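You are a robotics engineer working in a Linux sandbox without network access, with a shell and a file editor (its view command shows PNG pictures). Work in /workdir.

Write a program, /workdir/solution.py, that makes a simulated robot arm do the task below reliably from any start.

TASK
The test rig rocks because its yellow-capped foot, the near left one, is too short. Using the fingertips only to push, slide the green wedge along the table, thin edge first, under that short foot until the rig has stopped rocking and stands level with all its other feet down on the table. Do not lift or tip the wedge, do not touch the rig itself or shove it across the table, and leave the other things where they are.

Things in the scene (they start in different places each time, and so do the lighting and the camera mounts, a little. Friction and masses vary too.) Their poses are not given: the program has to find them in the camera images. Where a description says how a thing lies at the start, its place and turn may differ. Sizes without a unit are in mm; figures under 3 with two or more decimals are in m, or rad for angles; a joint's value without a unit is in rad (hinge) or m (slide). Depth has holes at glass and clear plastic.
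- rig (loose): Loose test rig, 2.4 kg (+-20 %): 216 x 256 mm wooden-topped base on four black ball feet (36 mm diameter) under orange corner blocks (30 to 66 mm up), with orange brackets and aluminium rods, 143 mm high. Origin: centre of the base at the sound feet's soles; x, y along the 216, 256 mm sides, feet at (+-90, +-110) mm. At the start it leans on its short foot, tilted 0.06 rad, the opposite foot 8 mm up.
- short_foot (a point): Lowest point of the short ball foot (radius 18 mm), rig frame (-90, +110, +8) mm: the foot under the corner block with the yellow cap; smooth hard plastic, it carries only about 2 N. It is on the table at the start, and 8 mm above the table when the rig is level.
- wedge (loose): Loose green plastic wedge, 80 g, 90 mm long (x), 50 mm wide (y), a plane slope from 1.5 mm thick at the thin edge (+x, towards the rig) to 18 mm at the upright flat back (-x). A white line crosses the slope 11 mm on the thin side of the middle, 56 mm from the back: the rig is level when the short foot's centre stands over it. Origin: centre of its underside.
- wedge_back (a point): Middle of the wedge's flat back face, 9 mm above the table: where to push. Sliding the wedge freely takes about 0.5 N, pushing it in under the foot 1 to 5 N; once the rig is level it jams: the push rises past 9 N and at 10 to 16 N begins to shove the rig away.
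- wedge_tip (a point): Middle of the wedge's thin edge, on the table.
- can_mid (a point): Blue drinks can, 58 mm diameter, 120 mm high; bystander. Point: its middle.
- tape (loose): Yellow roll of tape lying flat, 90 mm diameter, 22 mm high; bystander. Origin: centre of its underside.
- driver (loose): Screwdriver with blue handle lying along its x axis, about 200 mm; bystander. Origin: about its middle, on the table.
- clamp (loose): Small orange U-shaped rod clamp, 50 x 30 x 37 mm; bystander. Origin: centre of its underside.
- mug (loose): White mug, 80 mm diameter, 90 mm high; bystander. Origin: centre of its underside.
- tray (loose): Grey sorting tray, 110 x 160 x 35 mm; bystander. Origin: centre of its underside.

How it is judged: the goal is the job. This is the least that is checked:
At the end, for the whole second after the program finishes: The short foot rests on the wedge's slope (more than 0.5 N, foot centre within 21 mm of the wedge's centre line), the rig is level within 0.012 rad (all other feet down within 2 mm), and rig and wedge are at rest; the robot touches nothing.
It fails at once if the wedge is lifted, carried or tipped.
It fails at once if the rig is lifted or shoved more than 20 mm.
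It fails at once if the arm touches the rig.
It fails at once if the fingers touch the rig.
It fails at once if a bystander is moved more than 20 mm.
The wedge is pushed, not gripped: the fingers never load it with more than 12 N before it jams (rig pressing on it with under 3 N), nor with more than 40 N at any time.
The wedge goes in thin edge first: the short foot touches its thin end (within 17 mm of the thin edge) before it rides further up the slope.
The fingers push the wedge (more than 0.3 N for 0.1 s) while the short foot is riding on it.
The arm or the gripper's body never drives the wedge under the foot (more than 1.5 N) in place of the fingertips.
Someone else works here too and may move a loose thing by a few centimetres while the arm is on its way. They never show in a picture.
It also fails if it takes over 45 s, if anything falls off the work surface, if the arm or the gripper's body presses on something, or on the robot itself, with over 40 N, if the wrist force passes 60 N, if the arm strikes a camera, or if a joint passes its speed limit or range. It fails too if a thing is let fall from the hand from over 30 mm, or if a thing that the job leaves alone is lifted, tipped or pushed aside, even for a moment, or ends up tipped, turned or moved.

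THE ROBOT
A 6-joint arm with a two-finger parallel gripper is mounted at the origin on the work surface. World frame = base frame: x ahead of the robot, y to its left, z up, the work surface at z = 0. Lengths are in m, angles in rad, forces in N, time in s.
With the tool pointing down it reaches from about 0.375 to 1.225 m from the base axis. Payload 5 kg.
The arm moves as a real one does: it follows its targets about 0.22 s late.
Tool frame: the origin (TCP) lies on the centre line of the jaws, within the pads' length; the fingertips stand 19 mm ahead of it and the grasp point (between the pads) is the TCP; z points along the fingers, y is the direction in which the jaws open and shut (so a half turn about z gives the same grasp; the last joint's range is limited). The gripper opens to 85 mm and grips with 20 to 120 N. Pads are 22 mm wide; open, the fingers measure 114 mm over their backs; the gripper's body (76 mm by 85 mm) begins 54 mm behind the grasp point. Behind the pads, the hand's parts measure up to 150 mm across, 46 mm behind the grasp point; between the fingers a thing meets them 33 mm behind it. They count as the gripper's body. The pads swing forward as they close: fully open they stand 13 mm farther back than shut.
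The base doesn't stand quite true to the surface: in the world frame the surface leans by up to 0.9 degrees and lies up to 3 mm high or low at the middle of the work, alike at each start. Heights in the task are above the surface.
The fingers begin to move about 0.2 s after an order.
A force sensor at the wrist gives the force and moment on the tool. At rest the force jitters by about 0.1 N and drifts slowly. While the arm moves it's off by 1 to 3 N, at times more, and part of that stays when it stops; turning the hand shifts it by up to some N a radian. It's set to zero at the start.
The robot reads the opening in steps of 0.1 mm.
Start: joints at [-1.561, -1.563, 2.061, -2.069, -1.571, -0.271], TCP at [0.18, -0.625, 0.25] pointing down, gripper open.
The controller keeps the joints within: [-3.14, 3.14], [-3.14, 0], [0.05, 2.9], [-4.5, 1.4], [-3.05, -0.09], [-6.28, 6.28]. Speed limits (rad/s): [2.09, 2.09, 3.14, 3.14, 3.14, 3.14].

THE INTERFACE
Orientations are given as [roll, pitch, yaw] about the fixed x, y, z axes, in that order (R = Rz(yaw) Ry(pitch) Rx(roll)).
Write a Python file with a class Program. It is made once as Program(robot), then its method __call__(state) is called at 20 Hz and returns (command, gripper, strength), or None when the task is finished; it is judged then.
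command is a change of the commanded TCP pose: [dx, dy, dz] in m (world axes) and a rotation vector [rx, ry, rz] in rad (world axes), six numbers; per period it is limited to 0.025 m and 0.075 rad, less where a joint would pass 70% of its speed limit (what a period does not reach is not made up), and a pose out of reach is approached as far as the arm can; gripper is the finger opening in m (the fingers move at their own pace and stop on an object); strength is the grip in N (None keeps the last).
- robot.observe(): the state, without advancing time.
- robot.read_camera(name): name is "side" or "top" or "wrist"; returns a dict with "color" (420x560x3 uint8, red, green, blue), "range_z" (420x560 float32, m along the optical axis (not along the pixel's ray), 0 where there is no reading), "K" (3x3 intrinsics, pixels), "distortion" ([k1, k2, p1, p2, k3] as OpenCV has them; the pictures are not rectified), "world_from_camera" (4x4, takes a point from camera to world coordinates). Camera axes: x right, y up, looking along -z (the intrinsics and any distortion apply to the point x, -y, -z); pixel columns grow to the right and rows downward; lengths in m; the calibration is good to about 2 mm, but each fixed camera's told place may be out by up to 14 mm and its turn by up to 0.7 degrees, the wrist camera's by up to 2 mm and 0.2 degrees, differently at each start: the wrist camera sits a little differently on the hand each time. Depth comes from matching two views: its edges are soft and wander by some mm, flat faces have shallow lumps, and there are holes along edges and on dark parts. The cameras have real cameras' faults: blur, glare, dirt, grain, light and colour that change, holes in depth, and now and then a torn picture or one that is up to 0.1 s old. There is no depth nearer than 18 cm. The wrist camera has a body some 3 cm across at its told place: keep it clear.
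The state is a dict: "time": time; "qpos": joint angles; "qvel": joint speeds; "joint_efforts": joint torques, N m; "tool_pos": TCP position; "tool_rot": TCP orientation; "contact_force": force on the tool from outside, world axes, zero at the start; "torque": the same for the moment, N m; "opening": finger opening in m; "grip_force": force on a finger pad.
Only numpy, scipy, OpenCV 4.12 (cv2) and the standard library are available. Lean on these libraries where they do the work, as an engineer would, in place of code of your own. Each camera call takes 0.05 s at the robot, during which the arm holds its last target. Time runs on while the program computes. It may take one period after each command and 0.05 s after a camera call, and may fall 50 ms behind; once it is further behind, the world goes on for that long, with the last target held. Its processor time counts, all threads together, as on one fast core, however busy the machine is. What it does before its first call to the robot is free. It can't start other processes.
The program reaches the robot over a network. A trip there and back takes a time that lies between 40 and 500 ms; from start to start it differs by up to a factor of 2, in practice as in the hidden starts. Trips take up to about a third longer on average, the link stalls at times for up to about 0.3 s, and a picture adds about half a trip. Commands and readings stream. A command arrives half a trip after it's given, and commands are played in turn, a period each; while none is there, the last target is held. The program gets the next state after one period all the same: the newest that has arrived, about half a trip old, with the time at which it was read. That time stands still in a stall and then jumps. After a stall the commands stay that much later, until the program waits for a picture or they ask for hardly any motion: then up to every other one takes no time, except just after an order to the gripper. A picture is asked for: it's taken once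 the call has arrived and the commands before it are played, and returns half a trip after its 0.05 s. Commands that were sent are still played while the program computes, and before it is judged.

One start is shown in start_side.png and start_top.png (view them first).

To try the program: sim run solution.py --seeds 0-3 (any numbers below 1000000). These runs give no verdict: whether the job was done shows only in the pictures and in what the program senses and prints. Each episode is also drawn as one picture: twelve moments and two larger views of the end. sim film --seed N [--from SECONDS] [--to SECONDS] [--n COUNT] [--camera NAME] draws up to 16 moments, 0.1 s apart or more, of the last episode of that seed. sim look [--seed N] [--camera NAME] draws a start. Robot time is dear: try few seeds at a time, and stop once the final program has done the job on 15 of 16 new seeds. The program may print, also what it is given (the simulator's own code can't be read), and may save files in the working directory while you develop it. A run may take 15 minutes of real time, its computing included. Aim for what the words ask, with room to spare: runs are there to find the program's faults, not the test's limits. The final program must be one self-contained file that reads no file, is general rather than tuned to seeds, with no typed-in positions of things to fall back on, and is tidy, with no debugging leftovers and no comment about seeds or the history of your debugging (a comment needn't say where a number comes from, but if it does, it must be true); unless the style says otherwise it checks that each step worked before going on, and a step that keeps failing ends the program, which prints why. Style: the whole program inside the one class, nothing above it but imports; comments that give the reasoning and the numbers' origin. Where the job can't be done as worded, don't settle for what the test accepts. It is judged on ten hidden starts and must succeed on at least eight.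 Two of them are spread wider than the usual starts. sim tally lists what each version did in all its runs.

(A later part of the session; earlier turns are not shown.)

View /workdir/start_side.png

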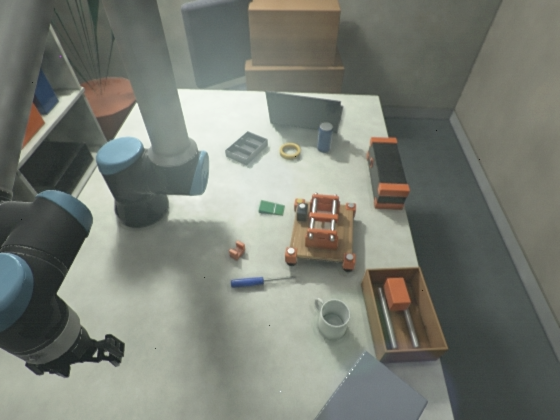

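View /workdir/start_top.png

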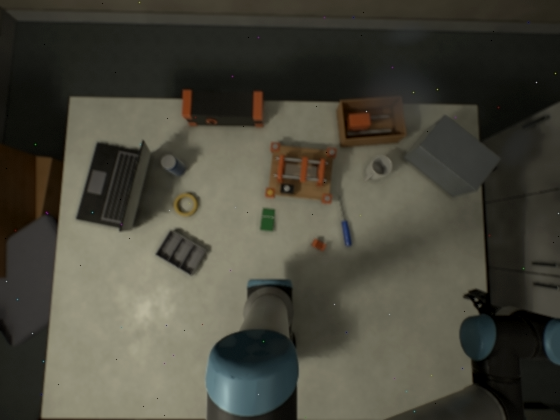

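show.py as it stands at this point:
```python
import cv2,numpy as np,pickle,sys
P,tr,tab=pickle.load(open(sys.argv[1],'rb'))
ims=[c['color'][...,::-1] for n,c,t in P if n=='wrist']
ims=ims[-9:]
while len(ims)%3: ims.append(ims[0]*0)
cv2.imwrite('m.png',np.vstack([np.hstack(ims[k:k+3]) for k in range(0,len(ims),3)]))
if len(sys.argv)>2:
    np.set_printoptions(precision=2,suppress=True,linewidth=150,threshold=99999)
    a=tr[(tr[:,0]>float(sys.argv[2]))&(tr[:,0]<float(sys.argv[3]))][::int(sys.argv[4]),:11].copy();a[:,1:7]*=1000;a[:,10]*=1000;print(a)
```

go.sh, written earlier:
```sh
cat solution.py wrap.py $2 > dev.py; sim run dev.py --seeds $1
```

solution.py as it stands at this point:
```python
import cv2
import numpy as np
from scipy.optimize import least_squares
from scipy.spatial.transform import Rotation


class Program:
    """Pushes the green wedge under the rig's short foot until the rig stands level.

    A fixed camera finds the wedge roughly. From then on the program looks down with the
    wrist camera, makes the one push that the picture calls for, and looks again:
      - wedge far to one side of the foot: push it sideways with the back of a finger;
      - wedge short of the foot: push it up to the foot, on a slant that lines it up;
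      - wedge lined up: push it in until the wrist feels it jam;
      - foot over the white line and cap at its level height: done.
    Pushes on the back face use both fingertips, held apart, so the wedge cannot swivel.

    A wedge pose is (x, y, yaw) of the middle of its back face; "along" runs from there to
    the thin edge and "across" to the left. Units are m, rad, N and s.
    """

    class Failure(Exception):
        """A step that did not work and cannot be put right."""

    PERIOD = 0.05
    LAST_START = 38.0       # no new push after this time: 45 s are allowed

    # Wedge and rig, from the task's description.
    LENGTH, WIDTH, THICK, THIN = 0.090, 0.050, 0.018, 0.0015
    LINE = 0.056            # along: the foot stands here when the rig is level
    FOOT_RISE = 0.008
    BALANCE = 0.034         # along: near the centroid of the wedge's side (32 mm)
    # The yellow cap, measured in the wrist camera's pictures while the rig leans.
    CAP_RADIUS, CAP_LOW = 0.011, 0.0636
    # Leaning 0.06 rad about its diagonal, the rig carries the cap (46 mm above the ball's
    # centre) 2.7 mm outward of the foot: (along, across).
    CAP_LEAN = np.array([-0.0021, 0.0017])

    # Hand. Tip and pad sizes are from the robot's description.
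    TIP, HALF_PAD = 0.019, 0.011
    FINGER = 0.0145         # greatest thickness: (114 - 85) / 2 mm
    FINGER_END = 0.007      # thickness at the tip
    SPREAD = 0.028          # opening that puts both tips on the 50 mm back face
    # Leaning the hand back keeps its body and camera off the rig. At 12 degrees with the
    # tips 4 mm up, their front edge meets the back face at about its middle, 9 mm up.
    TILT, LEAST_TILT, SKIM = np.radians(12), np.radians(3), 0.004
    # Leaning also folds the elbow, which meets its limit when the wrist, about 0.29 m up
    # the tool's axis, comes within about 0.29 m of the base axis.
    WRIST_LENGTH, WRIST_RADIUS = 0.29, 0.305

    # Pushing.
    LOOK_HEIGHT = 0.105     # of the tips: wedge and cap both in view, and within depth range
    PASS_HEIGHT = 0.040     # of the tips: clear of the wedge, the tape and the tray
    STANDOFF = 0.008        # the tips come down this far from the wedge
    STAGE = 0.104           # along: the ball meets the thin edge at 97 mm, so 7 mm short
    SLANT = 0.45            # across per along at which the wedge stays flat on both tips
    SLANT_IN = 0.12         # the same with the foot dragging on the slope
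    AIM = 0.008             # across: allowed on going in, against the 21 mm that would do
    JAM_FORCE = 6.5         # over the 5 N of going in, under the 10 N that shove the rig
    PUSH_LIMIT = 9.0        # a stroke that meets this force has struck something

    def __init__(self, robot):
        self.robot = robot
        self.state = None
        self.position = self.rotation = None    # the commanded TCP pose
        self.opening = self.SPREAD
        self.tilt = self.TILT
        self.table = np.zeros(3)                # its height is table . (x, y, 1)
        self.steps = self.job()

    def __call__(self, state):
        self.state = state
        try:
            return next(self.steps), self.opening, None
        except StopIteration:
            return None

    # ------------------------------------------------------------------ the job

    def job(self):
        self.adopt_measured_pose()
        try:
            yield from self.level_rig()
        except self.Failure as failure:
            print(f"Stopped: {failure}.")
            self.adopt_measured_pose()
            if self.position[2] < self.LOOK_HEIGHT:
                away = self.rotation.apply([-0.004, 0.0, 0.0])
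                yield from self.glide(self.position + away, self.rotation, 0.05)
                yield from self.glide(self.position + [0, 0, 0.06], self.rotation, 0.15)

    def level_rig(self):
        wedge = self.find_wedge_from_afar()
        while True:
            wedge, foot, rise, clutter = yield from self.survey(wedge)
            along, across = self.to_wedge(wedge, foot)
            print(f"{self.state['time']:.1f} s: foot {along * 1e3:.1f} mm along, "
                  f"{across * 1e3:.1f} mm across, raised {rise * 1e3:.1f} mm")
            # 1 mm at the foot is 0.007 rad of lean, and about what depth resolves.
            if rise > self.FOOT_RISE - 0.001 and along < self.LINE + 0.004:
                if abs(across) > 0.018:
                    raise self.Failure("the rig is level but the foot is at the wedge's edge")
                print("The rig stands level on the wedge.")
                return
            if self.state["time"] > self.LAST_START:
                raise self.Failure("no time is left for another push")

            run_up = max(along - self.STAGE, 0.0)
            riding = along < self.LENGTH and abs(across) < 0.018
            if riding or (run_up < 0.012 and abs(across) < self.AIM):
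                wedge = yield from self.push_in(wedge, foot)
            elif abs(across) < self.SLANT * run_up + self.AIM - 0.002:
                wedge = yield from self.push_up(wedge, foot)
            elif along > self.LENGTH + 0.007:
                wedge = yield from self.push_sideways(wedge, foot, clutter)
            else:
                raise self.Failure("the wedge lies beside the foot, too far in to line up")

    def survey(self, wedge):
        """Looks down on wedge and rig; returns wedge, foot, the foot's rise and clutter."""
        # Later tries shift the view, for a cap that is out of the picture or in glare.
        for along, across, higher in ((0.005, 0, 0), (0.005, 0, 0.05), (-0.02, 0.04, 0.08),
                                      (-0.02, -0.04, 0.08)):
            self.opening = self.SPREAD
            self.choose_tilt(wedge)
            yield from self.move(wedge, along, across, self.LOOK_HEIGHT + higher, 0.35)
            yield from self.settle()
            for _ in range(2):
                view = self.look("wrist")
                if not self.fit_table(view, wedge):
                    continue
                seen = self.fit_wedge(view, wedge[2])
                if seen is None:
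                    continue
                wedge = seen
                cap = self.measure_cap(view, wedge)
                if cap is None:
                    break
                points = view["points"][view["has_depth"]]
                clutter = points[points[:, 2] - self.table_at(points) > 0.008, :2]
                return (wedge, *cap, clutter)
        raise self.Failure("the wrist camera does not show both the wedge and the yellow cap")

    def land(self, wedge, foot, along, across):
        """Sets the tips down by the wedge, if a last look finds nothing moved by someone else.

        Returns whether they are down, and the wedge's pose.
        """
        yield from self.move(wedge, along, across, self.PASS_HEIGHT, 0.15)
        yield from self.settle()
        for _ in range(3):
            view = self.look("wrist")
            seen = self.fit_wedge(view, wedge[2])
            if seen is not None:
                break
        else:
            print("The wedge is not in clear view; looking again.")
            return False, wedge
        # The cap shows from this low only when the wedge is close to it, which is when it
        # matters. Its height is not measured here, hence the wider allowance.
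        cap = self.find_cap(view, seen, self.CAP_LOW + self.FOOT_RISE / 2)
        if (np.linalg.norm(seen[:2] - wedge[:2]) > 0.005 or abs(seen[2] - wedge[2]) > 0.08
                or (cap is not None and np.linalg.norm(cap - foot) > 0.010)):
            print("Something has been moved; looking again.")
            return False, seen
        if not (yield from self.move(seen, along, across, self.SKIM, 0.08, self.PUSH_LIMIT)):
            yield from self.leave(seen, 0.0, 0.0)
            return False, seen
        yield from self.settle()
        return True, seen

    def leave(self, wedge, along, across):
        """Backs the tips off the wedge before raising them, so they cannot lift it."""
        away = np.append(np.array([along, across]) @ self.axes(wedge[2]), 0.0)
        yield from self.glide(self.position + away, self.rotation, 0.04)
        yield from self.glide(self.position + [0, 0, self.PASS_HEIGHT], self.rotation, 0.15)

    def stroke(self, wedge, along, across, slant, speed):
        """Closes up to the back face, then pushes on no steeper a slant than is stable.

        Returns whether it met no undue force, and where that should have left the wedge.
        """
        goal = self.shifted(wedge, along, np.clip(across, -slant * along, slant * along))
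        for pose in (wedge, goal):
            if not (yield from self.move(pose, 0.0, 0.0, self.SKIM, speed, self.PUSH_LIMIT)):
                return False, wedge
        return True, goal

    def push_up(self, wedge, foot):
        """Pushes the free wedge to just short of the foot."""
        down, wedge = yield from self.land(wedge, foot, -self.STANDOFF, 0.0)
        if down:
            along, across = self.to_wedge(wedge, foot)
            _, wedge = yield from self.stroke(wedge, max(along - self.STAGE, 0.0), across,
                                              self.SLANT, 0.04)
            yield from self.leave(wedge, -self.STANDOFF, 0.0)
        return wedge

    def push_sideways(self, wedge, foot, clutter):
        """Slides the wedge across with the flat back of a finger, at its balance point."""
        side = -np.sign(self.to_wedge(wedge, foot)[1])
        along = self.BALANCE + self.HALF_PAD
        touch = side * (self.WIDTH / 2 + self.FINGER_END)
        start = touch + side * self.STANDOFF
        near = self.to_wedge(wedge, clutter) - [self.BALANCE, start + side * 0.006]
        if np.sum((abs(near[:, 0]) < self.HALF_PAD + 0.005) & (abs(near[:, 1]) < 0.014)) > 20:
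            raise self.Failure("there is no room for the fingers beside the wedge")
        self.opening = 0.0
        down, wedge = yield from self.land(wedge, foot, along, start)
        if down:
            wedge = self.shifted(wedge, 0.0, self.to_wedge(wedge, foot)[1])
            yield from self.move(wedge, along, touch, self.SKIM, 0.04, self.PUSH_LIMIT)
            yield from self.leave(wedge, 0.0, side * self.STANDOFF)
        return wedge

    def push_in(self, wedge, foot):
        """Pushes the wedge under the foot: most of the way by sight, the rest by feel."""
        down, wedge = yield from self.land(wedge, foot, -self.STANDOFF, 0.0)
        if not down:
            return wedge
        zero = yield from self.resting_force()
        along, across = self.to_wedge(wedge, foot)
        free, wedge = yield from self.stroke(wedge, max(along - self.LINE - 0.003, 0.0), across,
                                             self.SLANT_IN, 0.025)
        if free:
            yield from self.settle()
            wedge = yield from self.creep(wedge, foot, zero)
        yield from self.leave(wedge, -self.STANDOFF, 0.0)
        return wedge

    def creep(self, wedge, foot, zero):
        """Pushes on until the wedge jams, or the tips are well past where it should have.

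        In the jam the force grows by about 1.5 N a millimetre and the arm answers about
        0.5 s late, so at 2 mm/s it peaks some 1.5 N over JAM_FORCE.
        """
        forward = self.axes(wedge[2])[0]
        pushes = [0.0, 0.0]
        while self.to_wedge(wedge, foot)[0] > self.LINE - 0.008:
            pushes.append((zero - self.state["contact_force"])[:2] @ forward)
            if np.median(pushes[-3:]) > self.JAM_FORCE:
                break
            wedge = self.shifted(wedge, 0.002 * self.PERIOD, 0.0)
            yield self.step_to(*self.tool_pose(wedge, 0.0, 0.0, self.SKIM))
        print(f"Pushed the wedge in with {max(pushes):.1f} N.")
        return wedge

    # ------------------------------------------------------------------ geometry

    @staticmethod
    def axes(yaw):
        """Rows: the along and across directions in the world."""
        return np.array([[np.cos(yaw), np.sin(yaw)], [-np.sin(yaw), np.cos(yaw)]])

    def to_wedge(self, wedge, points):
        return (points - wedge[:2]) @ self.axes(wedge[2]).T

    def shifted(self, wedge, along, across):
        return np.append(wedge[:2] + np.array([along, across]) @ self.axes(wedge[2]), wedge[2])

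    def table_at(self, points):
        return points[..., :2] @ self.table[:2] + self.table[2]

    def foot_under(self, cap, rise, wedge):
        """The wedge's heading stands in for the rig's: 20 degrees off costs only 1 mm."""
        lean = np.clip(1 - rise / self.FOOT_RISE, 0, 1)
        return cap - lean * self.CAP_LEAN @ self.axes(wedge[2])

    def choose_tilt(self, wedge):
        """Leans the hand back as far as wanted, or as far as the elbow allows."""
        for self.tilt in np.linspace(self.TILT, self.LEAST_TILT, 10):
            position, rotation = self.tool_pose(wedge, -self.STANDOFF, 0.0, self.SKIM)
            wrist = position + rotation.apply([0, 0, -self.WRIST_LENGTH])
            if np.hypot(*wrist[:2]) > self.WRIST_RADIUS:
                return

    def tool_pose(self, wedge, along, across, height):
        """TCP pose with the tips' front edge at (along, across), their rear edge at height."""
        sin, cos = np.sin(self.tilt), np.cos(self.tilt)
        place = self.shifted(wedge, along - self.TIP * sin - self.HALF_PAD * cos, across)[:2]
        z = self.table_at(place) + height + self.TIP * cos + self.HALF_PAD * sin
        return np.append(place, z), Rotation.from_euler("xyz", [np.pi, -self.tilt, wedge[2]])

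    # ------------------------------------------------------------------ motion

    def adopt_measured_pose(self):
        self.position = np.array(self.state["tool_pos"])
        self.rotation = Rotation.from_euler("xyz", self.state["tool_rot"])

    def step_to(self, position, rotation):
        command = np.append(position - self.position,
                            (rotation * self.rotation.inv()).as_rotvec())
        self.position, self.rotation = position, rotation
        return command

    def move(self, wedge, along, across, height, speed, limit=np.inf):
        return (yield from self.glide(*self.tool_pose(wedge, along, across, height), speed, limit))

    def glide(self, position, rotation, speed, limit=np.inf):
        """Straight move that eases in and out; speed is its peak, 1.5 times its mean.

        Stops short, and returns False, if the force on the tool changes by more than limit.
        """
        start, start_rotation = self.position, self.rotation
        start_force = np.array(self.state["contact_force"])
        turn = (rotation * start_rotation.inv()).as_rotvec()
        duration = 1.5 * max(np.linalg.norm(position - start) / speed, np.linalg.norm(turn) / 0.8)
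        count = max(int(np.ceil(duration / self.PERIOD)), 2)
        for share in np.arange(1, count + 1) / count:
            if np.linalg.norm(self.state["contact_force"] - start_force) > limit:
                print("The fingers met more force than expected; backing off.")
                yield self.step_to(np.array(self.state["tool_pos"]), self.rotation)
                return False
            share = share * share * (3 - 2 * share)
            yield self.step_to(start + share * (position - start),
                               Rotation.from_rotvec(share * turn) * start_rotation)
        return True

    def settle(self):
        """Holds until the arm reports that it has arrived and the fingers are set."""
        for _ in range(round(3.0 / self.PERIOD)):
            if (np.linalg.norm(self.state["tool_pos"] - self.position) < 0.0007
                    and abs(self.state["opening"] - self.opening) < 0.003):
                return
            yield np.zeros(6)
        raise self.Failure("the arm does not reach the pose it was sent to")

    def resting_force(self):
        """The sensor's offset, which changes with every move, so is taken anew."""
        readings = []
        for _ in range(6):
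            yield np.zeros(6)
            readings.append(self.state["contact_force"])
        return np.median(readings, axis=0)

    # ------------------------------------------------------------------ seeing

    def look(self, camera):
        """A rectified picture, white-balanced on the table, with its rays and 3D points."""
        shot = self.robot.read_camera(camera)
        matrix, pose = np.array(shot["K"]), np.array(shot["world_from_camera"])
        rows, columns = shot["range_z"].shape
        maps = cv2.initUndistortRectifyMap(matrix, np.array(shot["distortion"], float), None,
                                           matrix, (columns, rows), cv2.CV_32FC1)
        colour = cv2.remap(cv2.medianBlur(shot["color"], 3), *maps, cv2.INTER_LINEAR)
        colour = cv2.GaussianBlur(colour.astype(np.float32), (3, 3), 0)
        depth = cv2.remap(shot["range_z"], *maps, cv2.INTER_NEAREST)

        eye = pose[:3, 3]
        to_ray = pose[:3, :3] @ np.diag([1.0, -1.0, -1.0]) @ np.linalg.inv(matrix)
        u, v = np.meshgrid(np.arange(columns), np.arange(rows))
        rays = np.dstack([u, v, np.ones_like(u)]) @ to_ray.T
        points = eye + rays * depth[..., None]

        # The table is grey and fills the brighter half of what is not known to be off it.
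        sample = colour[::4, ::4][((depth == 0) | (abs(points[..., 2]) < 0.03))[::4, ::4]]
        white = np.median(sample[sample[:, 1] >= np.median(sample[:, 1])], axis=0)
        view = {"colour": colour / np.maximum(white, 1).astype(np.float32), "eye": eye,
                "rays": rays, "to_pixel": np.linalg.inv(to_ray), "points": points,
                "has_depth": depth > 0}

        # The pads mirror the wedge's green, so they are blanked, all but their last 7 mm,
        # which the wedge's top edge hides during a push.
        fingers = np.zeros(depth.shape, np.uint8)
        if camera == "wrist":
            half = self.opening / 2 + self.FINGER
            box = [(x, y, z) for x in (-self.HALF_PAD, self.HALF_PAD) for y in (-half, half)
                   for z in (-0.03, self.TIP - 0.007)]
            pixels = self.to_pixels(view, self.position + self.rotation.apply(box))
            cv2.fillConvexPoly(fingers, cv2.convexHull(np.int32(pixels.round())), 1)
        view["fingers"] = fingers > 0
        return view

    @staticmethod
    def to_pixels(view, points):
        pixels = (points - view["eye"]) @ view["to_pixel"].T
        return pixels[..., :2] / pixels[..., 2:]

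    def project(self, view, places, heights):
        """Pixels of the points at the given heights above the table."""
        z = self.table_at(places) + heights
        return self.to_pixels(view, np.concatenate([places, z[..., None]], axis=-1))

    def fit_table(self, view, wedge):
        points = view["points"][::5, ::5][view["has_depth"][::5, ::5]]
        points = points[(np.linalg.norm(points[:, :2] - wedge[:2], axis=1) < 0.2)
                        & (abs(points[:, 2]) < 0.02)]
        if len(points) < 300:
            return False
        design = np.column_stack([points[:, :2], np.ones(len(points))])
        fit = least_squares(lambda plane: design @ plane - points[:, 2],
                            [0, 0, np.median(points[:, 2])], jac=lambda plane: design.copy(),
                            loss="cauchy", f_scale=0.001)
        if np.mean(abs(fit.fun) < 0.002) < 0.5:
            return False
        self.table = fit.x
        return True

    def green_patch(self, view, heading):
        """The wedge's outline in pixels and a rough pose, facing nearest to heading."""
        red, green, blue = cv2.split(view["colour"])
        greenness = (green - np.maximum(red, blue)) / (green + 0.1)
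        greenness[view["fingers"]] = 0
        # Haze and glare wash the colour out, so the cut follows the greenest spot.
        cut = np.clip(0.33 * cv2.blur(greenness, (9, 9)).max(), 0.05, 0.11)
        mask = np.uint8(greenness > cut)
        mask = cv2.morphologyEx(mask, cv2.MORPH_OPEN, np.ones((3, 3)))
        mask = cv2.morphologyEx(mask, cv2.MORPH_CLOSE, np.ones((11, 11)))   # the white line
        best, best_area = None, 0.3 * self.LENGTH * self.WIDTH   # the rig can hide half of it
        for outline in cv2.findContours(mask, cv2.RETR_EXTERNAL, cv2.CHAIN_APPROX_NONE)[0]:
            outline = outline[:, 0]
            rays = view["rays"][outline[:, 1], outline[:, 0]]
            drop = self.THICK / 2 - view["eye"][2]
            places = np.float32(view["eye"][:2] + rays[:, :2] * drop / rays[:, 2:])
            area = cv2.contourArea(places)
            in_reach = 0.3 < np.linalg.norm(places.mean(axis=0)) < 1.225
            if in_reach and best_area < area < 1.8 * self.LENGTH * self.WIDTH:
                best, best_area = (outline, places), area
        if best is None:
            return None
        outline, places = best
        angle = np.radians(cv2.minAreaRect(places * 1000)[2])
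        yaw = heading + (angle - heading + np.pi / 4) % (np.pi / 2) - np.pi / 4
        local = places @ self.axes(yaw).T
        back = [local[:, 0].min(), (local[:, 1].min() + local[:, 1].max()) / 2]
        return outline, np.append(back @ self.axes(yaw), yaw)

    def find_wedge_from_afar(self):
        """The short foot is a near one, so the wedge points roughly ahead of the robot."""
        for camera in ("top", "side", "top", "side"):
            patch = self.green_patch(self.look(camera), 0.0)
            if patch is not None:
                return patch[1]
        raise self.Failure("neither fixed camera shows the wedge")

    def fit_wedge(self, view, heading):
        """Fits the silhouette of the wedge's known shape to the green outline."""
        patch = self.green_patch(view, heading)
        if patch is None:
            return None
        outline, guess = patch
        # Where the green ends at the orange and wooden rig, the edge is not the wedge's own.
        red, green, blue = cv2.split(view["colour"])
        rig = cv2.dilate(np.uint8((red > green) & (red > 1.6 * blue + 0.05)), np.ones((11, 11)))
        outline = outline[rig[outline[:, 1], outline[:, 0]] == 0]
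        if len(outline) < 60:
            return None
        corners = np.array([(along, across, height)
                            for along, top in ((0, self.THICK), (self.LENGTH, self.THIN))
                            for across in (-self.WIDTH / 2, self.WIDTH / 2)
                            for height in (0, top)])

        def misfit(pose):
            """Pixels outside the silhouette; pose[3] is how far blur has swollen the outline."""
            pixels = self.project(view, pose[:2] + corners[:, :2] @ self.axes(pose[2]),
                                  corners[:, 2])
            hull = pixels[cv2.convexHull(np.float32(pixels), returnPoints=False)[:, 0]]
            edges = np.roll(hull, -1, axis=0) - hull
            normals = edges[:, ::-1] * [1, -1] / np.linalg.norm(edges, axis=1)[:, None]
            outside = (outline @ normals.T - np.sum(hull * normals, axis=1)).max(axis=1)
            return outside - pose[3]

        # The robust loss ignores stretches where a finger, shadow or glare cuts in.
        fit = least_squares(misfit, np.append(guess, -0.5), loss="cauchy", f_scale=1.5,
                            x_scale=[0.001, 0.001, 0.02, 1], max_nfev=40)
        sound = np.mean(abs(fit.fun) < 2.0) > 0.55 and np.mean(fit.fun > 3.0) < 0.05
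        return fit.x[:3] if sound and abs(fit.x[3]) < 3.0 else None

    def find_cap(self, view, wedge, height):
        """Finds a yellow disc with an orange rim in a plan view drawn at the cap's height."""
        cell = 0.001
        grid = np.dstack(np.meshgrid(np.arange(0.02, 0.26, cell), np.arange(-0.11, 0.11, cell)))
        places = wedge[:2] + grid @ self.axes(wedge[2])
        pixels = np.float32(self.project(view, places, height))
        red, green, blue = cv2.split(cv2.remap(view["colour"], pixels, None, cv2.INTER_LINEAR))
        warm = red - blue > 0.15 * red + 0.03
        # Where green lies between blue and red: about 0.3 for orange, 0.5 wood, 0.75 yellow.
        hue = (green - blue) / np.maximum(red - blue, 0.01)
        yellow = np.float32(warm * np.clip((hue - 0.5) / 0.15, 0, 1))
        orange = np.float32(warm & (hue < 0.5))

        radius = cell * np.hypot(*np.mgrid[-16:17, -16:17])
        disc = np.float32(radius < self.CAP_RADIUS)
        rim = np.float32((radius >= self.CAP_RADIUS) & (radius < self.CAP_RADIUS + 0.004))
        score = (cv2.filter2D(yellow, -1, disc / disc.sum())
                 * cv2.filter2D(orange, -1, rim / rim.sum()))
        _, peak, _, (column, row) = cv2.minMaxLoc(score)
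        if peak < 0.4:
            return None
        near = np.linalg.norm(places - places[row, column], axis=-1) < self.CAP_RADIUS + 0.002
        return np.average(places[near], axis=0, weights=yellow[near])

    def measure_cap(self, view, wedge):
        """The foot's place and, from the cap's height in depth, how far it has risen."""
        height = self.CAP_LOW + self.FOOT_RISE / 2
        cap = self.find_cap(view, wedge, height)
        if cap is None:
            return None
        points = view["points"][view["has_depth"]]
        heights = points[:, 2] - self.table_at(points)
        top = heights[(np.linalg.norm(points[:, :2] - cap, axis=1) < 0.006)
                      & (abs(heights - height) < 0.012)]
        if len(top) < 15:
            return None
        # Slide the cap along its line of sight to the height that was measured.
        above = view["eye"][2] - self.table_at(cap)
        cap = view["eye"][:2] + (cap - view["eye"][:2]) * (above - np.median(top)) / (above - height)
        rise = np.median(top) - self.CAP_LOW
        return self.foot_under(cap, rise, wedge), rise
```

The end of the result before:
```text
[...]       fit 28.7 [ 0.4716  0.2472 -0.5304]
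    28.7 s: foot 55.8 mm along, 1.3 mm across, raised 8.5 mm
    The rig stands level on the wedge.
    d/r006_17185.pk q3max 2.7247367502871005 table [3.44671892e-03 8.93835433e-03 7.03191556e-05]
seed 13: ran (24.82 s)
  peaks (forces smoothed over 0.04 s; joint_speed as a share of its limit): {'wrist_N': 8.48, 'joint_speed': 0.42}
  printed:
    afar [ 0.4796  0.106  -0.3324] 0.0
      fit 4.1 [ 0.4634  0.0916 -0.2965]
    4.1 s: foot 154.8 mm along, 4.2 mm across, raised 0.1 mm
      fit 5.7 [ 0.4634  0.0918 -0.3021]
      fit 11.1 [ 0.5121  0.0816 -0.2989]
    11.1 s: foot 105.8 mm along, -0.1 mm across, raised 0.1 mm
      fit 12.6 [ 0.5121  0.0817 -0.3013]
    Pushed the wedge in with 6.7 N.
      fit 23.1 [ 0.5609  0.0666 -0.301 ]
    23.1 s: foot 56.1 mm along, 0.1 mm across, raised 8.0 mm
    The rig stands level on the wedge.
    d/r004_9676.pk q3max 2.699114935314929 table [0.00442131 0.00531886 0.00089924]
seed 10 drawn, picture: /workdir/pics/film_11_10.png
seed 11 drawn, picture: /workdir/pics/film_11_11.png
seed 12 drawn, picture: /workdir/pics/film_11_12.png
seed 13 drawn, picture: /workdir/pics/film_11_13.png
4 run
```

```bash
cd /workdir; python3 show.py d/r006* 6.5 10 2; sim film --seed 12 --from 7 --to 10 --n 12 --camera wrist
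```

View /workdir/m.png

```text
[[  6.68 393.65 192.18  64.24 393.73 192.16  62.23   0.74  -0.96   0.04   0.  ]
 [  6.77 393.64 192.16  64.21 393.86 192.17  57.08   0.97  -1.03   0.19   0.  ]
 [  6.88 393.66 192.16  64.15 394.05 192.18  50.05   0.84  -0.97   0.12   0.  ]
 [  6.98 393.75 192.19  63.23 394.25 192.19  42.39   1.23  -0.51   0.54   0.  ]
 [  7.03 393.75 192.19  62.22 394.44 192.2   35.36   0.98  -0.81   0.64   0.  ]
 [  7.17 394.01 192.21  55.99 394.57 192.21  30.22  -0.19  -1.27   0.55   0.  ]
 [  7.28 394.08 192.19  50.68 394.62 192.21  28.22   0.13  -1.23   0.09   0.  ]
 [  7.38 394.27 192.21  44.99 394.62 192.21  28.22   1.09  -1.04   1.13   0.  ]
 [  7.48 394.42 192.21  38.97 394.62 192.21  28.22   1.11  -0.67   0.45   0.  ]
 [  7.58 394.51 192.21  34.09 394.62 192.21  28.22   1.3   -1.12   0.2    0.  ]
 [  7.68 394.5  192.19  30.48 394.62 192.21  28.22   0.89  -1.26  -0.41   0.  ]
 [  7.78 394.55 192.19  29.09 394.62 192.21  28.22   1.06  -0.91   0.24   0.  ]
 [  7.88 394.56 192.19  28.52 394.8  192.77  28.23   1.08  -0.91   0.14   0.  ]
 [  7.98 394.58 192.2   28.33 395.29 194.32  28.24   0.77  -1.09   0.14   0.  ]
 [  8.08 394.59 192.22  28.26 396.04 196.67  28.27   0.75  -1.19   0.27   0.  ]
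 [  8.18 394.67 192.38  28.25 396.98 199.64  28.3    0.85  -1.07   0.09   0.  ]
 [  8.28 394.91 193.21  28.25 398.05 203.03  28.34   0.8   -1.42   0.26   0.  ]
 [  8.38 395.34 194.57  28.25 399.2  206.66  28.38   0.7   -1.49  -0.17   0.  ]
 [  8.48 396.09 196.94  28.27 400.37 210.33  28.42   0.5   -0.82   0.14  -0.  ]
 [  8.58 396.97 199.78  28.28 401.48 213.87  28.46   0.4   -1.81  -0.21  -0.  ]
 [  8.68 398.05 203.02  28.35 402.5  217.07  28.49  -0.11  -1.    -0.11  -0.  ]
 [  8.78 399.16 206.51  28.39 403.35 219.76  28.52   0.37  -1.38   0.19  -0.  ]
 [  8.87 400.09 209.47  28.41 403.97 221.73  28.54   0.7   -1.21  -0.08  -0.  ]
 [  8.98 401.34 213.49  28.44 404.32 222.81  28.56   0.76  -1.21   0.11  -0.  ]
 [  9.08 402.36 216.6   28.52 404.23 222.53  28.56   1.36  -1.04   0.17  -0.  ]
 [  9.18 403.17 219.2   28.53 403.41 219.95  28.56   1.17  -1.64   0.06  -0.  ]
 [  9.27 403.71 220.86  28.56 402.43 216.84  28.56   1.13  -0.9    0.02  -0.  ]
 [  9.38 404.05 222.01  28.54 401.95 215.33  28.56   0.75  -0.9   -0.04  -0.  ]
 [  9.48 403.9  221.39  28.58 401.95 215.33  34.81   1.15  -0.59   0.52   0.  ]
 [  9.57 403.32 219.59  28.57 401.95 215.33  48.56   1.31  -1.     0.07   0.  ]
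 [  9.68 402.52 217.33  28.62 401.95 215.33  62.31   0.96  -1.18  -0.5    0.  ]
 [  9.76 402.15 216.34  29.8  401.95 215.33  68.56   1.1   -1.19  -0.82   0.  ]
 [  9.88 401.95 215.6   38.   397.88 223.17  78.15   0.02  -1.51  -0.23   0.  ]
 [  9.97 402.09 215.47  47.15 388.92 240.43  99.25   1.37  -1.16   0.02   0.  ]]
picture: /workdir/pics/part_0_12.png
```

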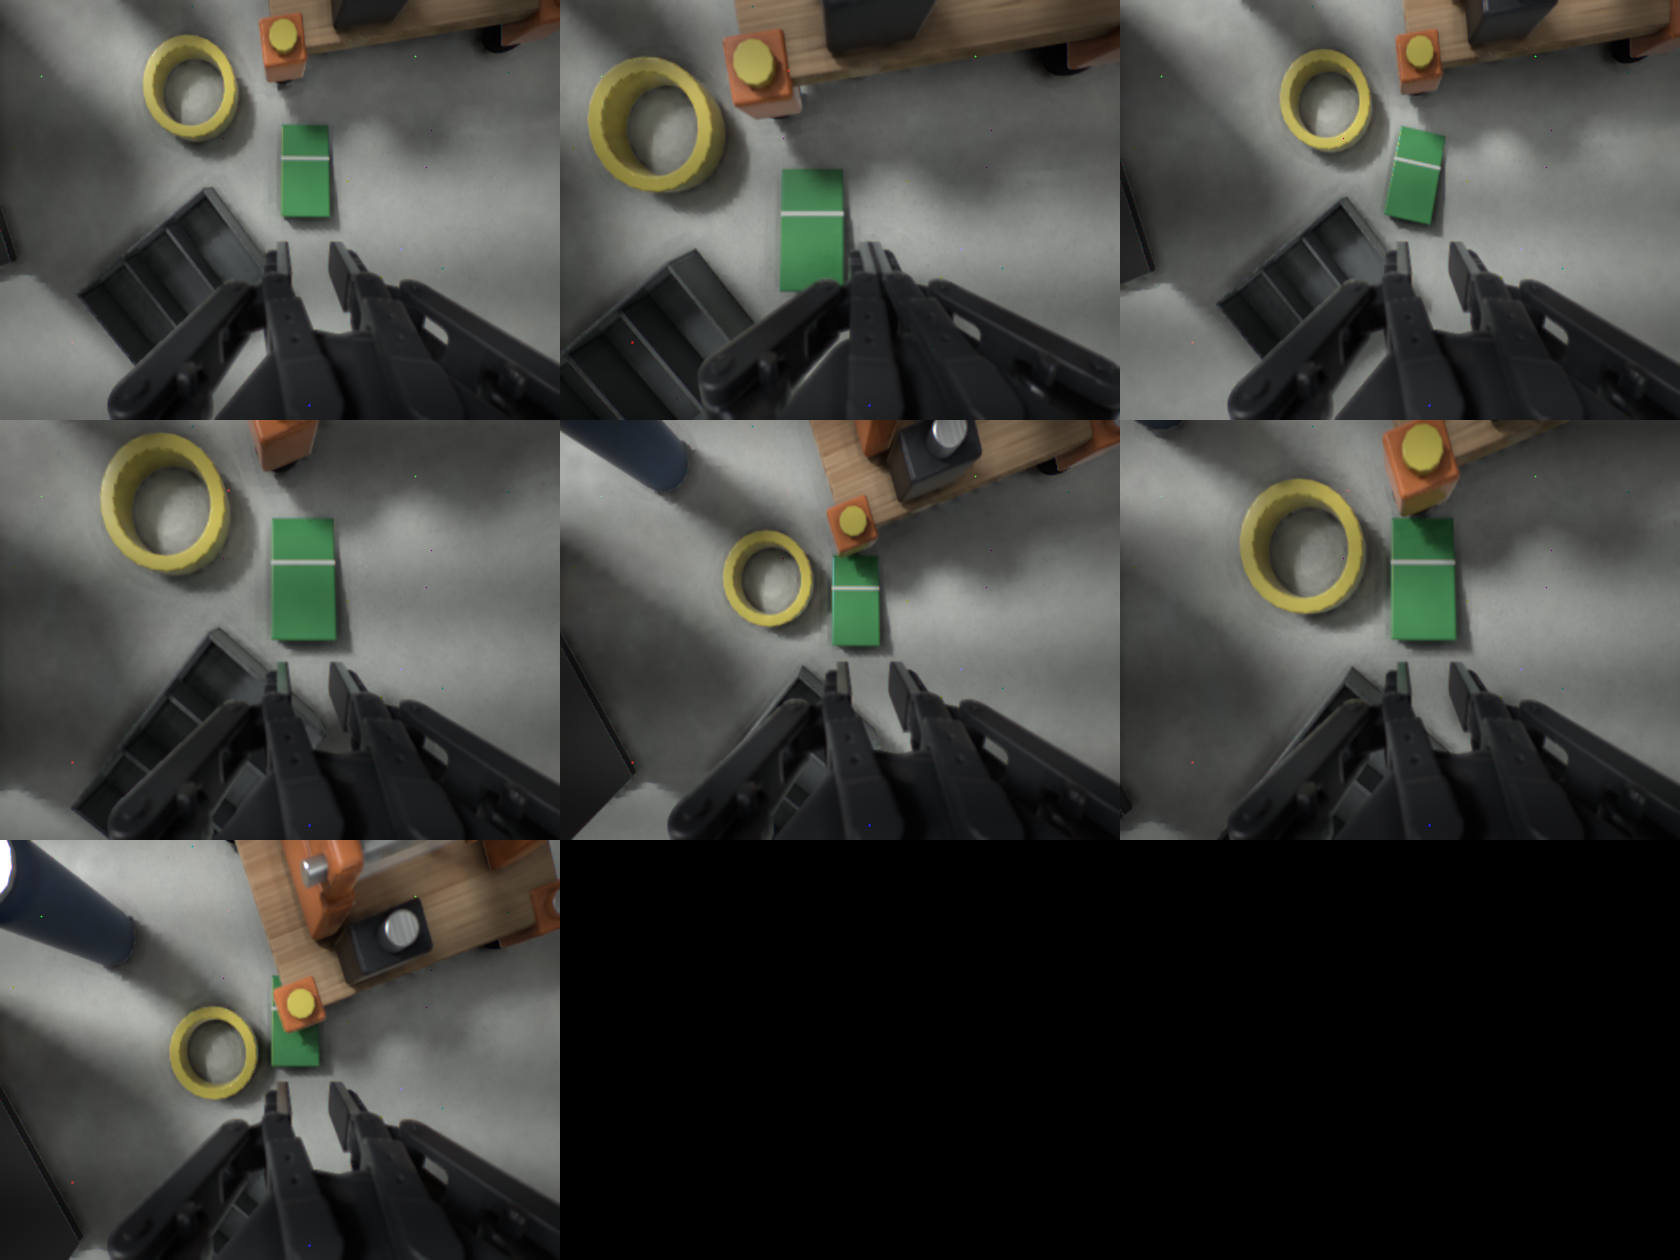

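```bash
cd /workdir; cat > a4.py <<'E'
import cv2,numpy as np,pickle,sys,glob
from scipy.spatial.transform import Rotation
from solution import Program
np.set_printoptions(precision=1,suppress=True,linewidth=150)
class Rb:
    def read_camera(s,n): return s.c
for fn in sorted(glob.glob(sys.argv[1])):
    P,tr,tab=pickle.load(open(fn,'rb'));r=Rb();p=Program(r);p.table=tab;out=[]
    for n,c,t in P[:2]:
        r.c=c
        k=np.searchsorted(tr[:,0],t)-1;p.position=tr[k,4:7];p.opening=tr[k,10];p.rotation=Rotation.from_euler('xyz',[np.pi,-p.TILT,tr[k,12]])
        v=p.look(n)
        w=p.green_patch(v,0)[1] if n!='wrist' else p.fit_wedge(v,w[2])
        if w is None: break
        cap=p.find_cap(v,w,0.064);mid=p.shifted(w,.045,0)
        out.append((mid[:2]*1000,cap*1000 if cap is not None else np.full(2,np.nan),np.degrees(w[2])))
    if len(out)==2: print(fn,'wedge d',out[1][0]-out[0][0],'cap d',out[1][1]-out[0][1],'yaw %.1f'%(out[1][2]-out[0][2]))
E
python3 a4.py 'd/r*'
cat > a5.py <<'E'
import cv2,numpy as np,pickle,sys,glob
from scipy.spatial.transform import Rotation
from solution import Program
class Rb:
    def read_camera(s,n): return s.c
L,tr=pickle.load(open('d/q0.pk','rb'));r=Rb();p=Program(r);r.c=L[2][1];p.position=np.array([0,0,0.]);p.rotation=Rotation.identity();p.table=np.array([.0025,.007,.0012])
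v=p.look('top');P=v['points'][v['has_depth']];h=P[:,2]-p.table_at(P);q=p.to_wedge(np.array([.6122,.1195,-0.2]),P[:,:2])
np.set_printoptions(linewidth=250)
H=np.zeros((14,26),int)
i=((q[:,0]+.03)/.01).astype(int);j=((0.03-q[:,1])/.01).astype(int);m=(q[:,0]>-.03)&(i<14)&(q[:,1]<.03)&(j<26)
np.maximum.at(H,(i[m],j[m]),(h[m]*1000).astype(int));print(H[::-1])
E
python3 a5.py
```

View /workdir/pics/part_0_12.png

```text
d/r000_28992.pk wedge d [-0.7  7.5] cap d [nan nan] yaw 2.5
d/r001_16694.pk wedge d [-12.4  -2.5] cap d [nan nan] yaw 3.6
d/r002_18244.pk wedge d [ 11.9 -14.8] cap d [nan nan] yaw 5.1
d/r003_8419.pk wedge d [-3.1 -4.7] cap d [nan nan] yaw -4.9
d/r004_9676.pk wedge d [-15.7 -12.9] cap d [-18.3 -14. ] yaw 2.1
d/r005_10763.pk wedge d [15.4 -1.1] cap d [11.6 -1.6] yaw -3.0
d/r006_17185.pk wedge d [  4.6 -12.1] cap d [nan nan] yaw -0.4
[[  1   1   0   0   0   0   0   0   0   0   0   0   0   0   0   0   0   0   0   0   0   0   0   0   0   0]
 [  1   1   0   0   0   0   0   0   0   0   0   0   0   0   0   0   0   0   0   0   0   0   0   0   0   0]
 [  1   2   0   0   0   0   0   0   0   0   0   0   0   0   0   0   0   0   0   0  81   0   0   0   0   0]
 [  1   2  59   0  60  61   0   0  63  62  63  63  63  64  64  64  64  65  65  65  83   0   0   0   0   0]
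 [  1   1  60  60  60  77   0   0  68  63  62  62  63  64  64  64  65  65  65  66  84   0   0   0   0   0]
 [  1   4  60  59  60  88   0  73  72  66   0   0  64  68  64  64  64  64  66  66  86   0   0   0   0   0]
 [  0   0  58  59  59  99  64  96   0   0   0  84   0  78  63  63  63  64  64  84  87   0  66  64   0   0]
 [  0   0  58  59  59 100 100 100  97   0   0  96  82  69  64  63  64  64  64  64  88  81  71  65   0   0]
 [  1   0  57  58  59  60  99  99 100   0 100 100  87  77  62  63  63  63  63  64  64  65  65  65   0   0]
 [  1  59  62  61  60  59  99  99  99   1  99  99  90  70  62  63  62  63  64  63  64  64  65  65   0   0]
 [  1  64  65  65  59  58  98  99  99  99  99  99  89  61  61  62  63  63  64  63  64  64  66  66   1   0]
 [  1  63  64  65  60  58  97  98  99  98  99  99  60  61  61  61  62  62  62  64  63  63  65  66  63   0]
 [  1  58  64  64  58   2   1   1   2   2  57  58  57  60  60  59  60  60  62  61  62  63  64  66  65  38]
 [  1   1   1   1   2   2   1   1   1   1   2   2   1   1   1   1   2   1   1   1   1   2  59  64  64  57]]
```

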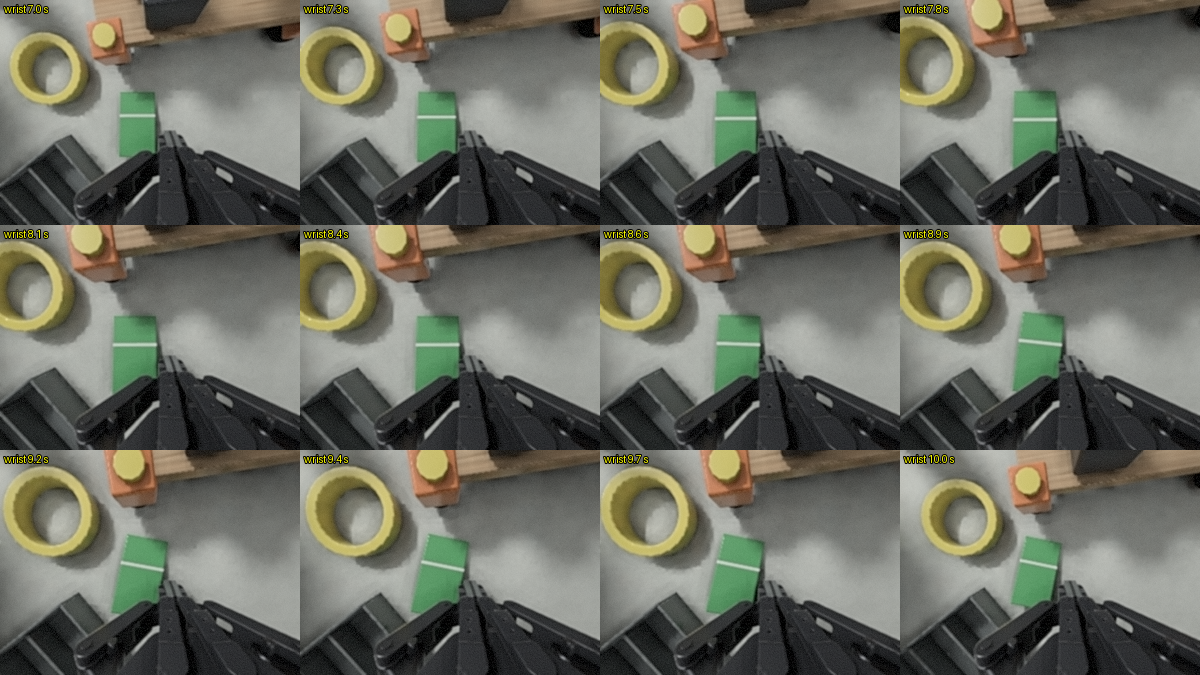

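```bash
cd /workdir; python3 - <<'E'
s=open('solution.py').read()
def rep(a,b):
    global s
    assert s.count(a)==1,a
    s=s.replace(a,b)
def between(a,b,new):
    global s
    i=s.index(a);j=s.index(b,i);s=s[:i]+new+s[j:]
rep("push it up to the foot, on a slant that lines it up;","push it up to the foot, along an arc that aims it;")
rep('''    LAST_START = 38.0       # no new push after this time: 45 s are allowed
''','''    LAST_START = 34.0       # of the 45 s allowed, a push and its check take up to 11
''')
rep('''    BALANCE = 0.034         # along: near the centroid of the wedge's side (32 mm)
''','''    BALANCE = 0.032         # along: the centroid, where the table's friction acts
''')
rep('''    FINGER_END = 0.007      # thickness at the tip
''','''    # The tapered back of a finger meets the wedge's side about this far behind the tips'
    # front edge and this far out from the pad (worked out from a trial push).
    BACK_ALONG, BACK_ACROSS = 0.018, 0.009
''')
between("    SLANT = 0.45","\n    def __init__",'''    # The wedge stays flat on both tips while the push's line of action passes between
    # them (21 mm each way). A slant needs BALANCE * slant of that, and a curve needs
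    # BALANCE * (LENGTH - BALANCE) * curvature, the spread of the wedge's weight.
    LEVER = 0.015
    TURN = 0.3              # most turn in all, which keeps the knuckles clear of the rig
    SLANT_IN = 0.18         # across per along with the foot dragging on the slope
    AIM = 0.011             # across: SLANT_IN takes out most of this on the way in
    EDGE = 0.019            # across: beyond this the foot is too near the wedge's side
    JAM_RISE = 4.0          # over the sliding force: the opposite foot has come down
    JAM_FORCE = 8.0         # stop here in any case: from 10 N the rig may slide
    PUSH_LIMIT = 9.0        # a stroke that meets this force has struck something
''')
rep('''        self.tilt = self.TILT
''','''        self.tilt = self.TILT
        self.turned = 0.0                       # how far the wedge has been steered
''')
between("            if rise > self.FOOT_RISE - 0.001","    def survey(",'''            if rise > self.FOOT_RISE - 0.001 and along < self.LINE + 0.004:
                if abs(across) > self.EDGE:
                    raise self.Failure("the rig is level but the foot is at the wedge's side")
                print("The rig stands level on the wedge.")
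                return
            if self.state["time"] > self.LAST_START:
                raise self.Failure("no time is left for another push")

            run_up, _, _, miss = self.plan_arc(wedge, foot)
            clear_of_foot = along > self.LENGTH + 0.007
            if abs(miss) > self.AIM and clear_of_foot and self.room_beside(wedge, miss, clutter):
                # No farther than needed, so as not to carry the wedge among other things.
                shift = miss - np.sign(miss) * self.AIM / 4
                wedge = yield from self.push_sideways(wedge, foot, shift)
            elif run_up > 0.012 or (run_up > 0.004 and abs(across) > self.AIM):
                wedge = yield from self.push_up(wedge, foot)
            elif abs(across) < self.EDGE:
                wedge = yield from self.push_in(wedge, foot)
            else:
                raise self.Failure("the wedge lies beside the foot, with no room to line it up")

''')
rep('''            self.choose_tilt(wedge)
            yield from self.move(wedge, along, across, self.LOOK_HEIGHT + higher, 0.35)
            yield from self.settle()
''','''            yield from self.fly(wedge, along, across, self.LOOK_HEIGHT + higher, 0.35)
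''')
rep('''        yield from self.move(wedge, along, across, self.PASS_HEIGHT, 0.15)
        yield from self.settle()
''','''        yield from self.fly(wedge, along, across, self.PASS_HEIGHT, 0.15)
''')
rep('''        if not (yield from self.move(seen, along, across, self.SKIM, 0.08, self.PUSH_LIMIT)):
            yield from self.leave(seen, 0.0, 0.0)
            return False, seen
        yield from self.settle()
        return True, seen
''','''        down = ((yield from self.move(seen, along, across, self.SKIM, 0.08, self.PUSH_LIMIT))
                and (yield from self.settle()))
        if not down:
            yield from self.leave(seen, 0.0, 0.0)
        return down, seen
''')
between("    def stroke(","    # ------------------------------------------------------------------ geometry",'''    def plan_arc(self, wedge, foot):
        """The push that stages the wedge: its length, turn and drift, and the aim it leaves.

        Turning swings the thin edge about twice as far as a slant of the same lever would
        move it, so the lever goes to turning first. Small angles are assumed.
        """
        along, across = self.to_wedge(wedge, foot)
        length = max(along - self.STAGE, 0.0)
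        spread = self.BALANCE * (self.LENGTH - self.BALANCE)
        swing = along - self.BALANCE - length / 2       # across gained per radian
        most = self.LEVER * length / spread
        turn = np.clip(across / swing, max(-most, -self.TURN - self.turned),
                       min(most, self.TURN - self.turned))
        spare = (most - abs(turn)) * spread / self.BALANCE
        drift = np.clip(across - turn * swing, -spare, spare)
        return length, turn, drift, across - turn * swing - drift

    def stroke(self, wedge, length, turn, drift, speed):
        """Closes up to the back face and pushes the balance point along an arc.

        Returns whether it met no undue force, and where that should have left the wedge.
        """
        centre = self.shifted(wedge, self.BALANCE, 0.0)

        def wedge_at(share):
            halfway = centre + [0, 0, share * turn / 2]     # an arc's chord has its mid heading
            moved = self.shifted(halfway, share * length, share * drift)
            return self.shifted(moved + [0, 0, share * turn / 2], -self.BALANCE, 0.0)

        free = ((yield from self.move(wedge, 0.0, 0.0, self.SKIM, speed, self.PUSH_LIMIT))
                and (yield from self.follow(
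                    lambda share: self.tool_pose(wedge_at(share), 0.0, 0.0, self.SKIM),
                    length / speed, self.PUSH_LIMIT)))
        return free, wedge_at(1.0) if free else wedge

    def push_up(self, wedge, foot):
        """Pushes the free wedge to just short of the foot, aiming it on the way."""
        down, wedge = yield from self.land(wedge, foot, -self.STANDOFF, 0.0)
        if down:
            length, turn, drift, _ = self.plan_arc(wedge, foot)
            _, wedge = yield from self.stroke(wedge, length, turn, drift, 0.035)
            self.turned += turn
            yield from self.leave(wedge, -self.STANDOFF, 0.0)
        return wedge

    def room_beside(self, wedge, shift, clutter):
        """Whether the shut fingers can come down on the side to push from."""
        along, across = self.to_wedge(wedge, clutter).T
        along = along - (self.BALANCE + self.BACK_ALONG - self.HALF_PAD)
        out = -np.sign(shift) * across - self.WIDTH / 2
        reach = self.STANDOFF + self.BACK_ACROSS + self.FINGER + 0.004
        in_the_way = (abs(along) < self.HALF_PAD + 0.006) & (out > self.STANDOFF) & (out < reach)
        return np.sum(in_the_way) < 20      # a few points are depth noise

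    def push_sideways(self, wedge, foot, shift):
        """Slides the wedge across with the back of a finger, at its balance point."""
        side = -np.sign(shift)
        along = self.BALANCE + self.BACK_ALONG
        touch = side * (self.WIDTH / 2 + self.BACK_ACROSS)
        self.opening = 0.0
        down, wedge = yield from self.land(wedge, foot, along, touch + side * self.STANDOFF)
        if down:
            wedge = self.shifted(wedge, 0.0, shift)
            yield from self.move(wedge, along, touch, self.SKIM, 0.035, self.PUSH_LIMIT)
            yield from self.leave(wedge, 0.0, side * self.STANDOFF)
        return wedge

    def push_in(self, wedge, foot):
        """Pushes the wedge under the foot: most of the way by sight, the rest by feel."""
        down, wedge = yield from self.land(wedge, foot, -self.STANDOFF, 0.0)
        if not down:
            return wedge
        zero = yield from self.resting_force()
        along, across = self.to_wedge(wedge, foot)
        length = max(along - self.LINE - 0.003, 0.0)
        drift = np.clip(across, -self.SLANT_IN * length, self.SLANT_IN * length)
        free, wedge = yield from self.stroke(wedge, length, 0.0, drift, 0.025)
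        if free and (yield from self.settle()):
            wedge = yield from self.creep(wedge, foot, zero)
        yield from self.leave(wedge, -self.STANDOFF, 0.0)
        return wedge

    def creep(self, wedge, foot, zero):
        """Pushes on until the wedge jams, or the tips are well past where it should have.

        In the jam the force grows by about 1.5 N a millimetre and the arm answers about
        0.4 s late, so at 2 mm/s it peaks about 1 N over the force it stops at.
        """
        forward = self.axes(wedge[2])[0]
        sliding = (zero - (yield from self.resting_force()))[:2] @ forward
        # On a second try the tips are not yet pressing, so allow for the least sliding force.
        stop = min(max(sliding, 1.0) + self.JAM_RISE, self.JAM_FORCE)
        pushes = [sliding, sliding]
        while self.to_wedge(wedge, foot)[0] > self.LINE - 0.008:
            pushes.append((zero - self.state["contact_force"])[:2] @ forward)
            if np.median(pushes[-3:]) > stop:
                break
            wedge = self.shifted(wedge, 0.002 * self.PERIOD, 0.0)
            yield self.step_to(*self.tool_pose(wedge, 0.0, 0.0, self.SKIM))
        print(f"The wedge slid in with {sliding:.1f} N; stopped at {pushes[-1]:.1f} N.")
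        return wedge

''')
between("    def move(","    def resting_force(",'''    def fly(self, wedge, along, across, height, speed):
        """Moves through free air and comes to rest, with the tilt that suits the wedge's place."""
        self.choose_tilt(wedge)
        for _ in range(2):
            yield from self.move(wedge, along, across, height, speed)
            if (yield from self.settle()):
                return
            self.adopt_measured_pose()      # what a joint limit cut off is not made up
        raise self.Failure("the arm does not reach the pose it was sent to")

    def move(self, wedge, along, across, height, speed, limit=np.inf):
        position, rotation = self.tool_pose(wedge, along, across, height)
        return (yield from self.glide(position, rotation, speed, limit))

    def glide(self, position, rotation, speed, limit=np.inf):
        """Straight move at up to the given speed, turning at up to 0.8 rad/s."""
        start, start_rotation = self.position, self.rotation
        turn = (rotation * start_rotation.inv()).as_rotvec()
        return (yield from self.follow(
            lambda share: (start + share * (position - start),
                           Rotation.from_rotvec(share * turn) * start_rotation),
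            max(np.linalg.norm(position - start) / speed, np.linalg.norm(turn) / 0.8), limit))

    def follow(self, pose_at, least_time, limit):
        """Runs through pose_at(0..1), easing in and out, which takes 1.5 times as long.

        Stops short, and returns False, if the force on the tool changes by more than limit.
        """
        start_force = np.array(self.state["contact_force"])
        count = max(int(np.ceil(1.5 * least_time / self.PERIOD)), 2)
        for share in np.arange(1, count + 1) / count:
            if np.linalg.norm(self.state["contact_force"] - start_force) > limit:
                print("The fingers met more force than expected; backing off.")
                yield self.step_to(np.array(self.state["tool_pos"]), self.rotation)
                return False
            yield self.step_to(*pose_at(share * share * (3 - 2 * share)))
        return True

    def settle(self):
        """Holds until the arm and fingers report that they have arrived; False if they don't."""
        for _ in range(round(2.5 / self.PERIOD)):
            if (np.linalg.norm(self.state["tool_pos"] - self.position) < 0.0007
                    and abs(self.state["opening"] - self.opening) < 0.003):
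                return True
            yield np.zeros(6)
        return False

''')
rep('''"""The sensor's offset, which changes with every move, so is taken anew."""''','''"""The wrist's reading at rest; its offset changes with every move."""''')
open('solution.py','w').write(s)
w=open('wrap.py').read()
w+='''    def measure_cap(s,v,w):
        c=Base.measure_cap(s,v,w); print('  foot',c and (c[0]*1000).round(1)); return c
'''
open('wrap.py','w').write(w)
E
sh go.sh 12; sh go.sh 16-18
```

```text
seed 12: ran (24.19 s)
  peaks (forces smoothed over 0.04 s; joint_speed as a share of its limit): {'wrist_N': 7.67, 'joint_speed': 0.58}
  printed:
    afar [ 0.3721  0.2512 -0.2983] 0.0
      fit 4.7 [ 0.3768  0.2394 -0.3048]
      foot [518.7 220.3]
    4.7 s: foot 141.1 mm along, 24.4 mm across, raised 0.4 mm
      fit 6.1 [ 0.377   0.2391 -0.3034]
      fit 11.1 [ 0.4109  0.2252 -0.0433]
      foot [519.7 221.3]
    11.1 s: foot 108.8 mm along, 0.8 mm across, raised 0.6 mm
      fit 12.6 [ 0.4109  0.2246 -0.0366]
    The wedge slid in with 2.3 N; stopped at 6.6 N.
      fit 22.6 [ 0.464   0.2238 -0.0382]
      foot [520.4 220.4]
    22.6 s: foot 56.4 mm along, -1.2 mm across, raised 8.5 mm
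    The rig stands level on the wedge.
    d/r007_88579.pk q3max 2.7247367502871005 table [0.00139227 0.00924311 0.00114028]
seed 12 drawn, picture: /workdir/pics/film_12_12.png
1 run
seed 16: ran (24.84 s)
  peaks (forces smoothed over 0.04 s; joint_speed as a share of its limit): {'wrist_N': 7.38, 'joint_speed': 0.39}
  printed:
    afar [ 0.4317  0.0532 -0.0081] 0.0
      fit 4.0 [0.446  0.063  0.0428]
      foot [580.1  76.9]
    4.0 s: foot 134.6 mm along, 8.1 mm across, raised 0.2 mm
      fit 5.5 [0.4459 0.0635 0.0332]
      fit 10.6 [0.4738 0.0624 0.1312]
      foot [580.5  77.3]
    10.6 s: foot 107.8 mm along, 0.9 mm across, raised 0.3 mm
      fit 12.2 [0.4738 0.0622 0.135 ]
    The wedge slid in with 1.9 N; stopped at 6.3 N.
      fit 23.2 [0.5256 0.0705 0.1105]
      foot [581.   76.5]
    23.2 s: foot 55.7 mm along, -0.2 mm across, raised 8.4 mm
    The rig stands level on the wedge.
    d/r010_15181.pk q3max 2.759023825580929 table [0.00142895 0.00661227 0.00211765]
seed 17: ran (22.77 s)
  peaks (forces smoothed over 0.04 s; joint_speed as a share of its limit): {'wrist_N': 7.7, 'joint_speed': 0.39}
  printed:
    afar [0.464  0.075  0.0161] 0.0
      fit 3.9 [ 0.4776  0.0657 -0.0316]
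      foot [626.4  62.5]
    3.9 s: foot 148.7 mm along, 1.5 mm across, raised -0.1 mm
      fit 5.2 [ 0.4776  0.0658 -0.0346]
      fit 10.5 [ 0.5224  0.0639 -0.0125]
      foot [627.   62.7]
    10.5 s: foot 104.6 mm along, 0.2 mm across, raised 0.3 mm
      fit 11.8 [ 0.5218  0.0641 -0.0177]
    The wedge slid in with 2.1 N; stopped at 6.3 N.
      fit 21.2 [ 0.5726  0.0636 -0.0173]
      foot [628.   62.3]
    21.2 s: foot 55.4 mm along, -0.4 mm across, raised 8.3 mm
    The rig stands level on the wedge.
    d/r008_12717.pk q3max 2.6992417663063883 table [0.00237853 0.00610955 0.00241892]
seed 18: ran (23.73 s)
  peaks (forces smoothed over 0.04 s; joint_speed as a share of its limit): {'wrist_N': 7.36, 'joint_speed': 0.37}
  printed:
    afar [ 0.4789  0.0609 -0.18  ] 0.0
      fit 4.1 [ 0.4777  0.0538 -0.1826]
      foot [593.6  29.7]
    4.1 s: foot 118.4 mm along, -2.6 mm across, raised 0.0 mm
      fit 5.5 [ 0.4777  0.0542 -0.1861]
      fit 9.5 [ 0.489   0.0532 -0.2163]
      foot [593.8  29.7]
    9.5 s: foot 107.4 mm along, -0.5 mm across, raised -0.0 mm
      fit 10.9 [ 0.4888  0.0528 -0.2163]
    The wedge slid in with 1.6 N; stopped at 6.1 N.
      fit 22.2 [ 0.5409  0.0419 -0.2193]
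      foot [595.   29.1]
    22.2 s: foot 55.6 mm along, -0.7 mm across, raised 7.9 mm
    The rig stands level on the wedge.
    d/r009_14712.pk q3max 2.696290021197088 table [0.00303584 0.00777277 0.00260121]
seed 16 drawn, picture: /workdir/pics/film_15_16.png
seed 17 drawn, picture: /workdir/pics/film_15_17.png
seed 18 drawn, picture: /workdir/pics/film_15_18.png
3 run
```

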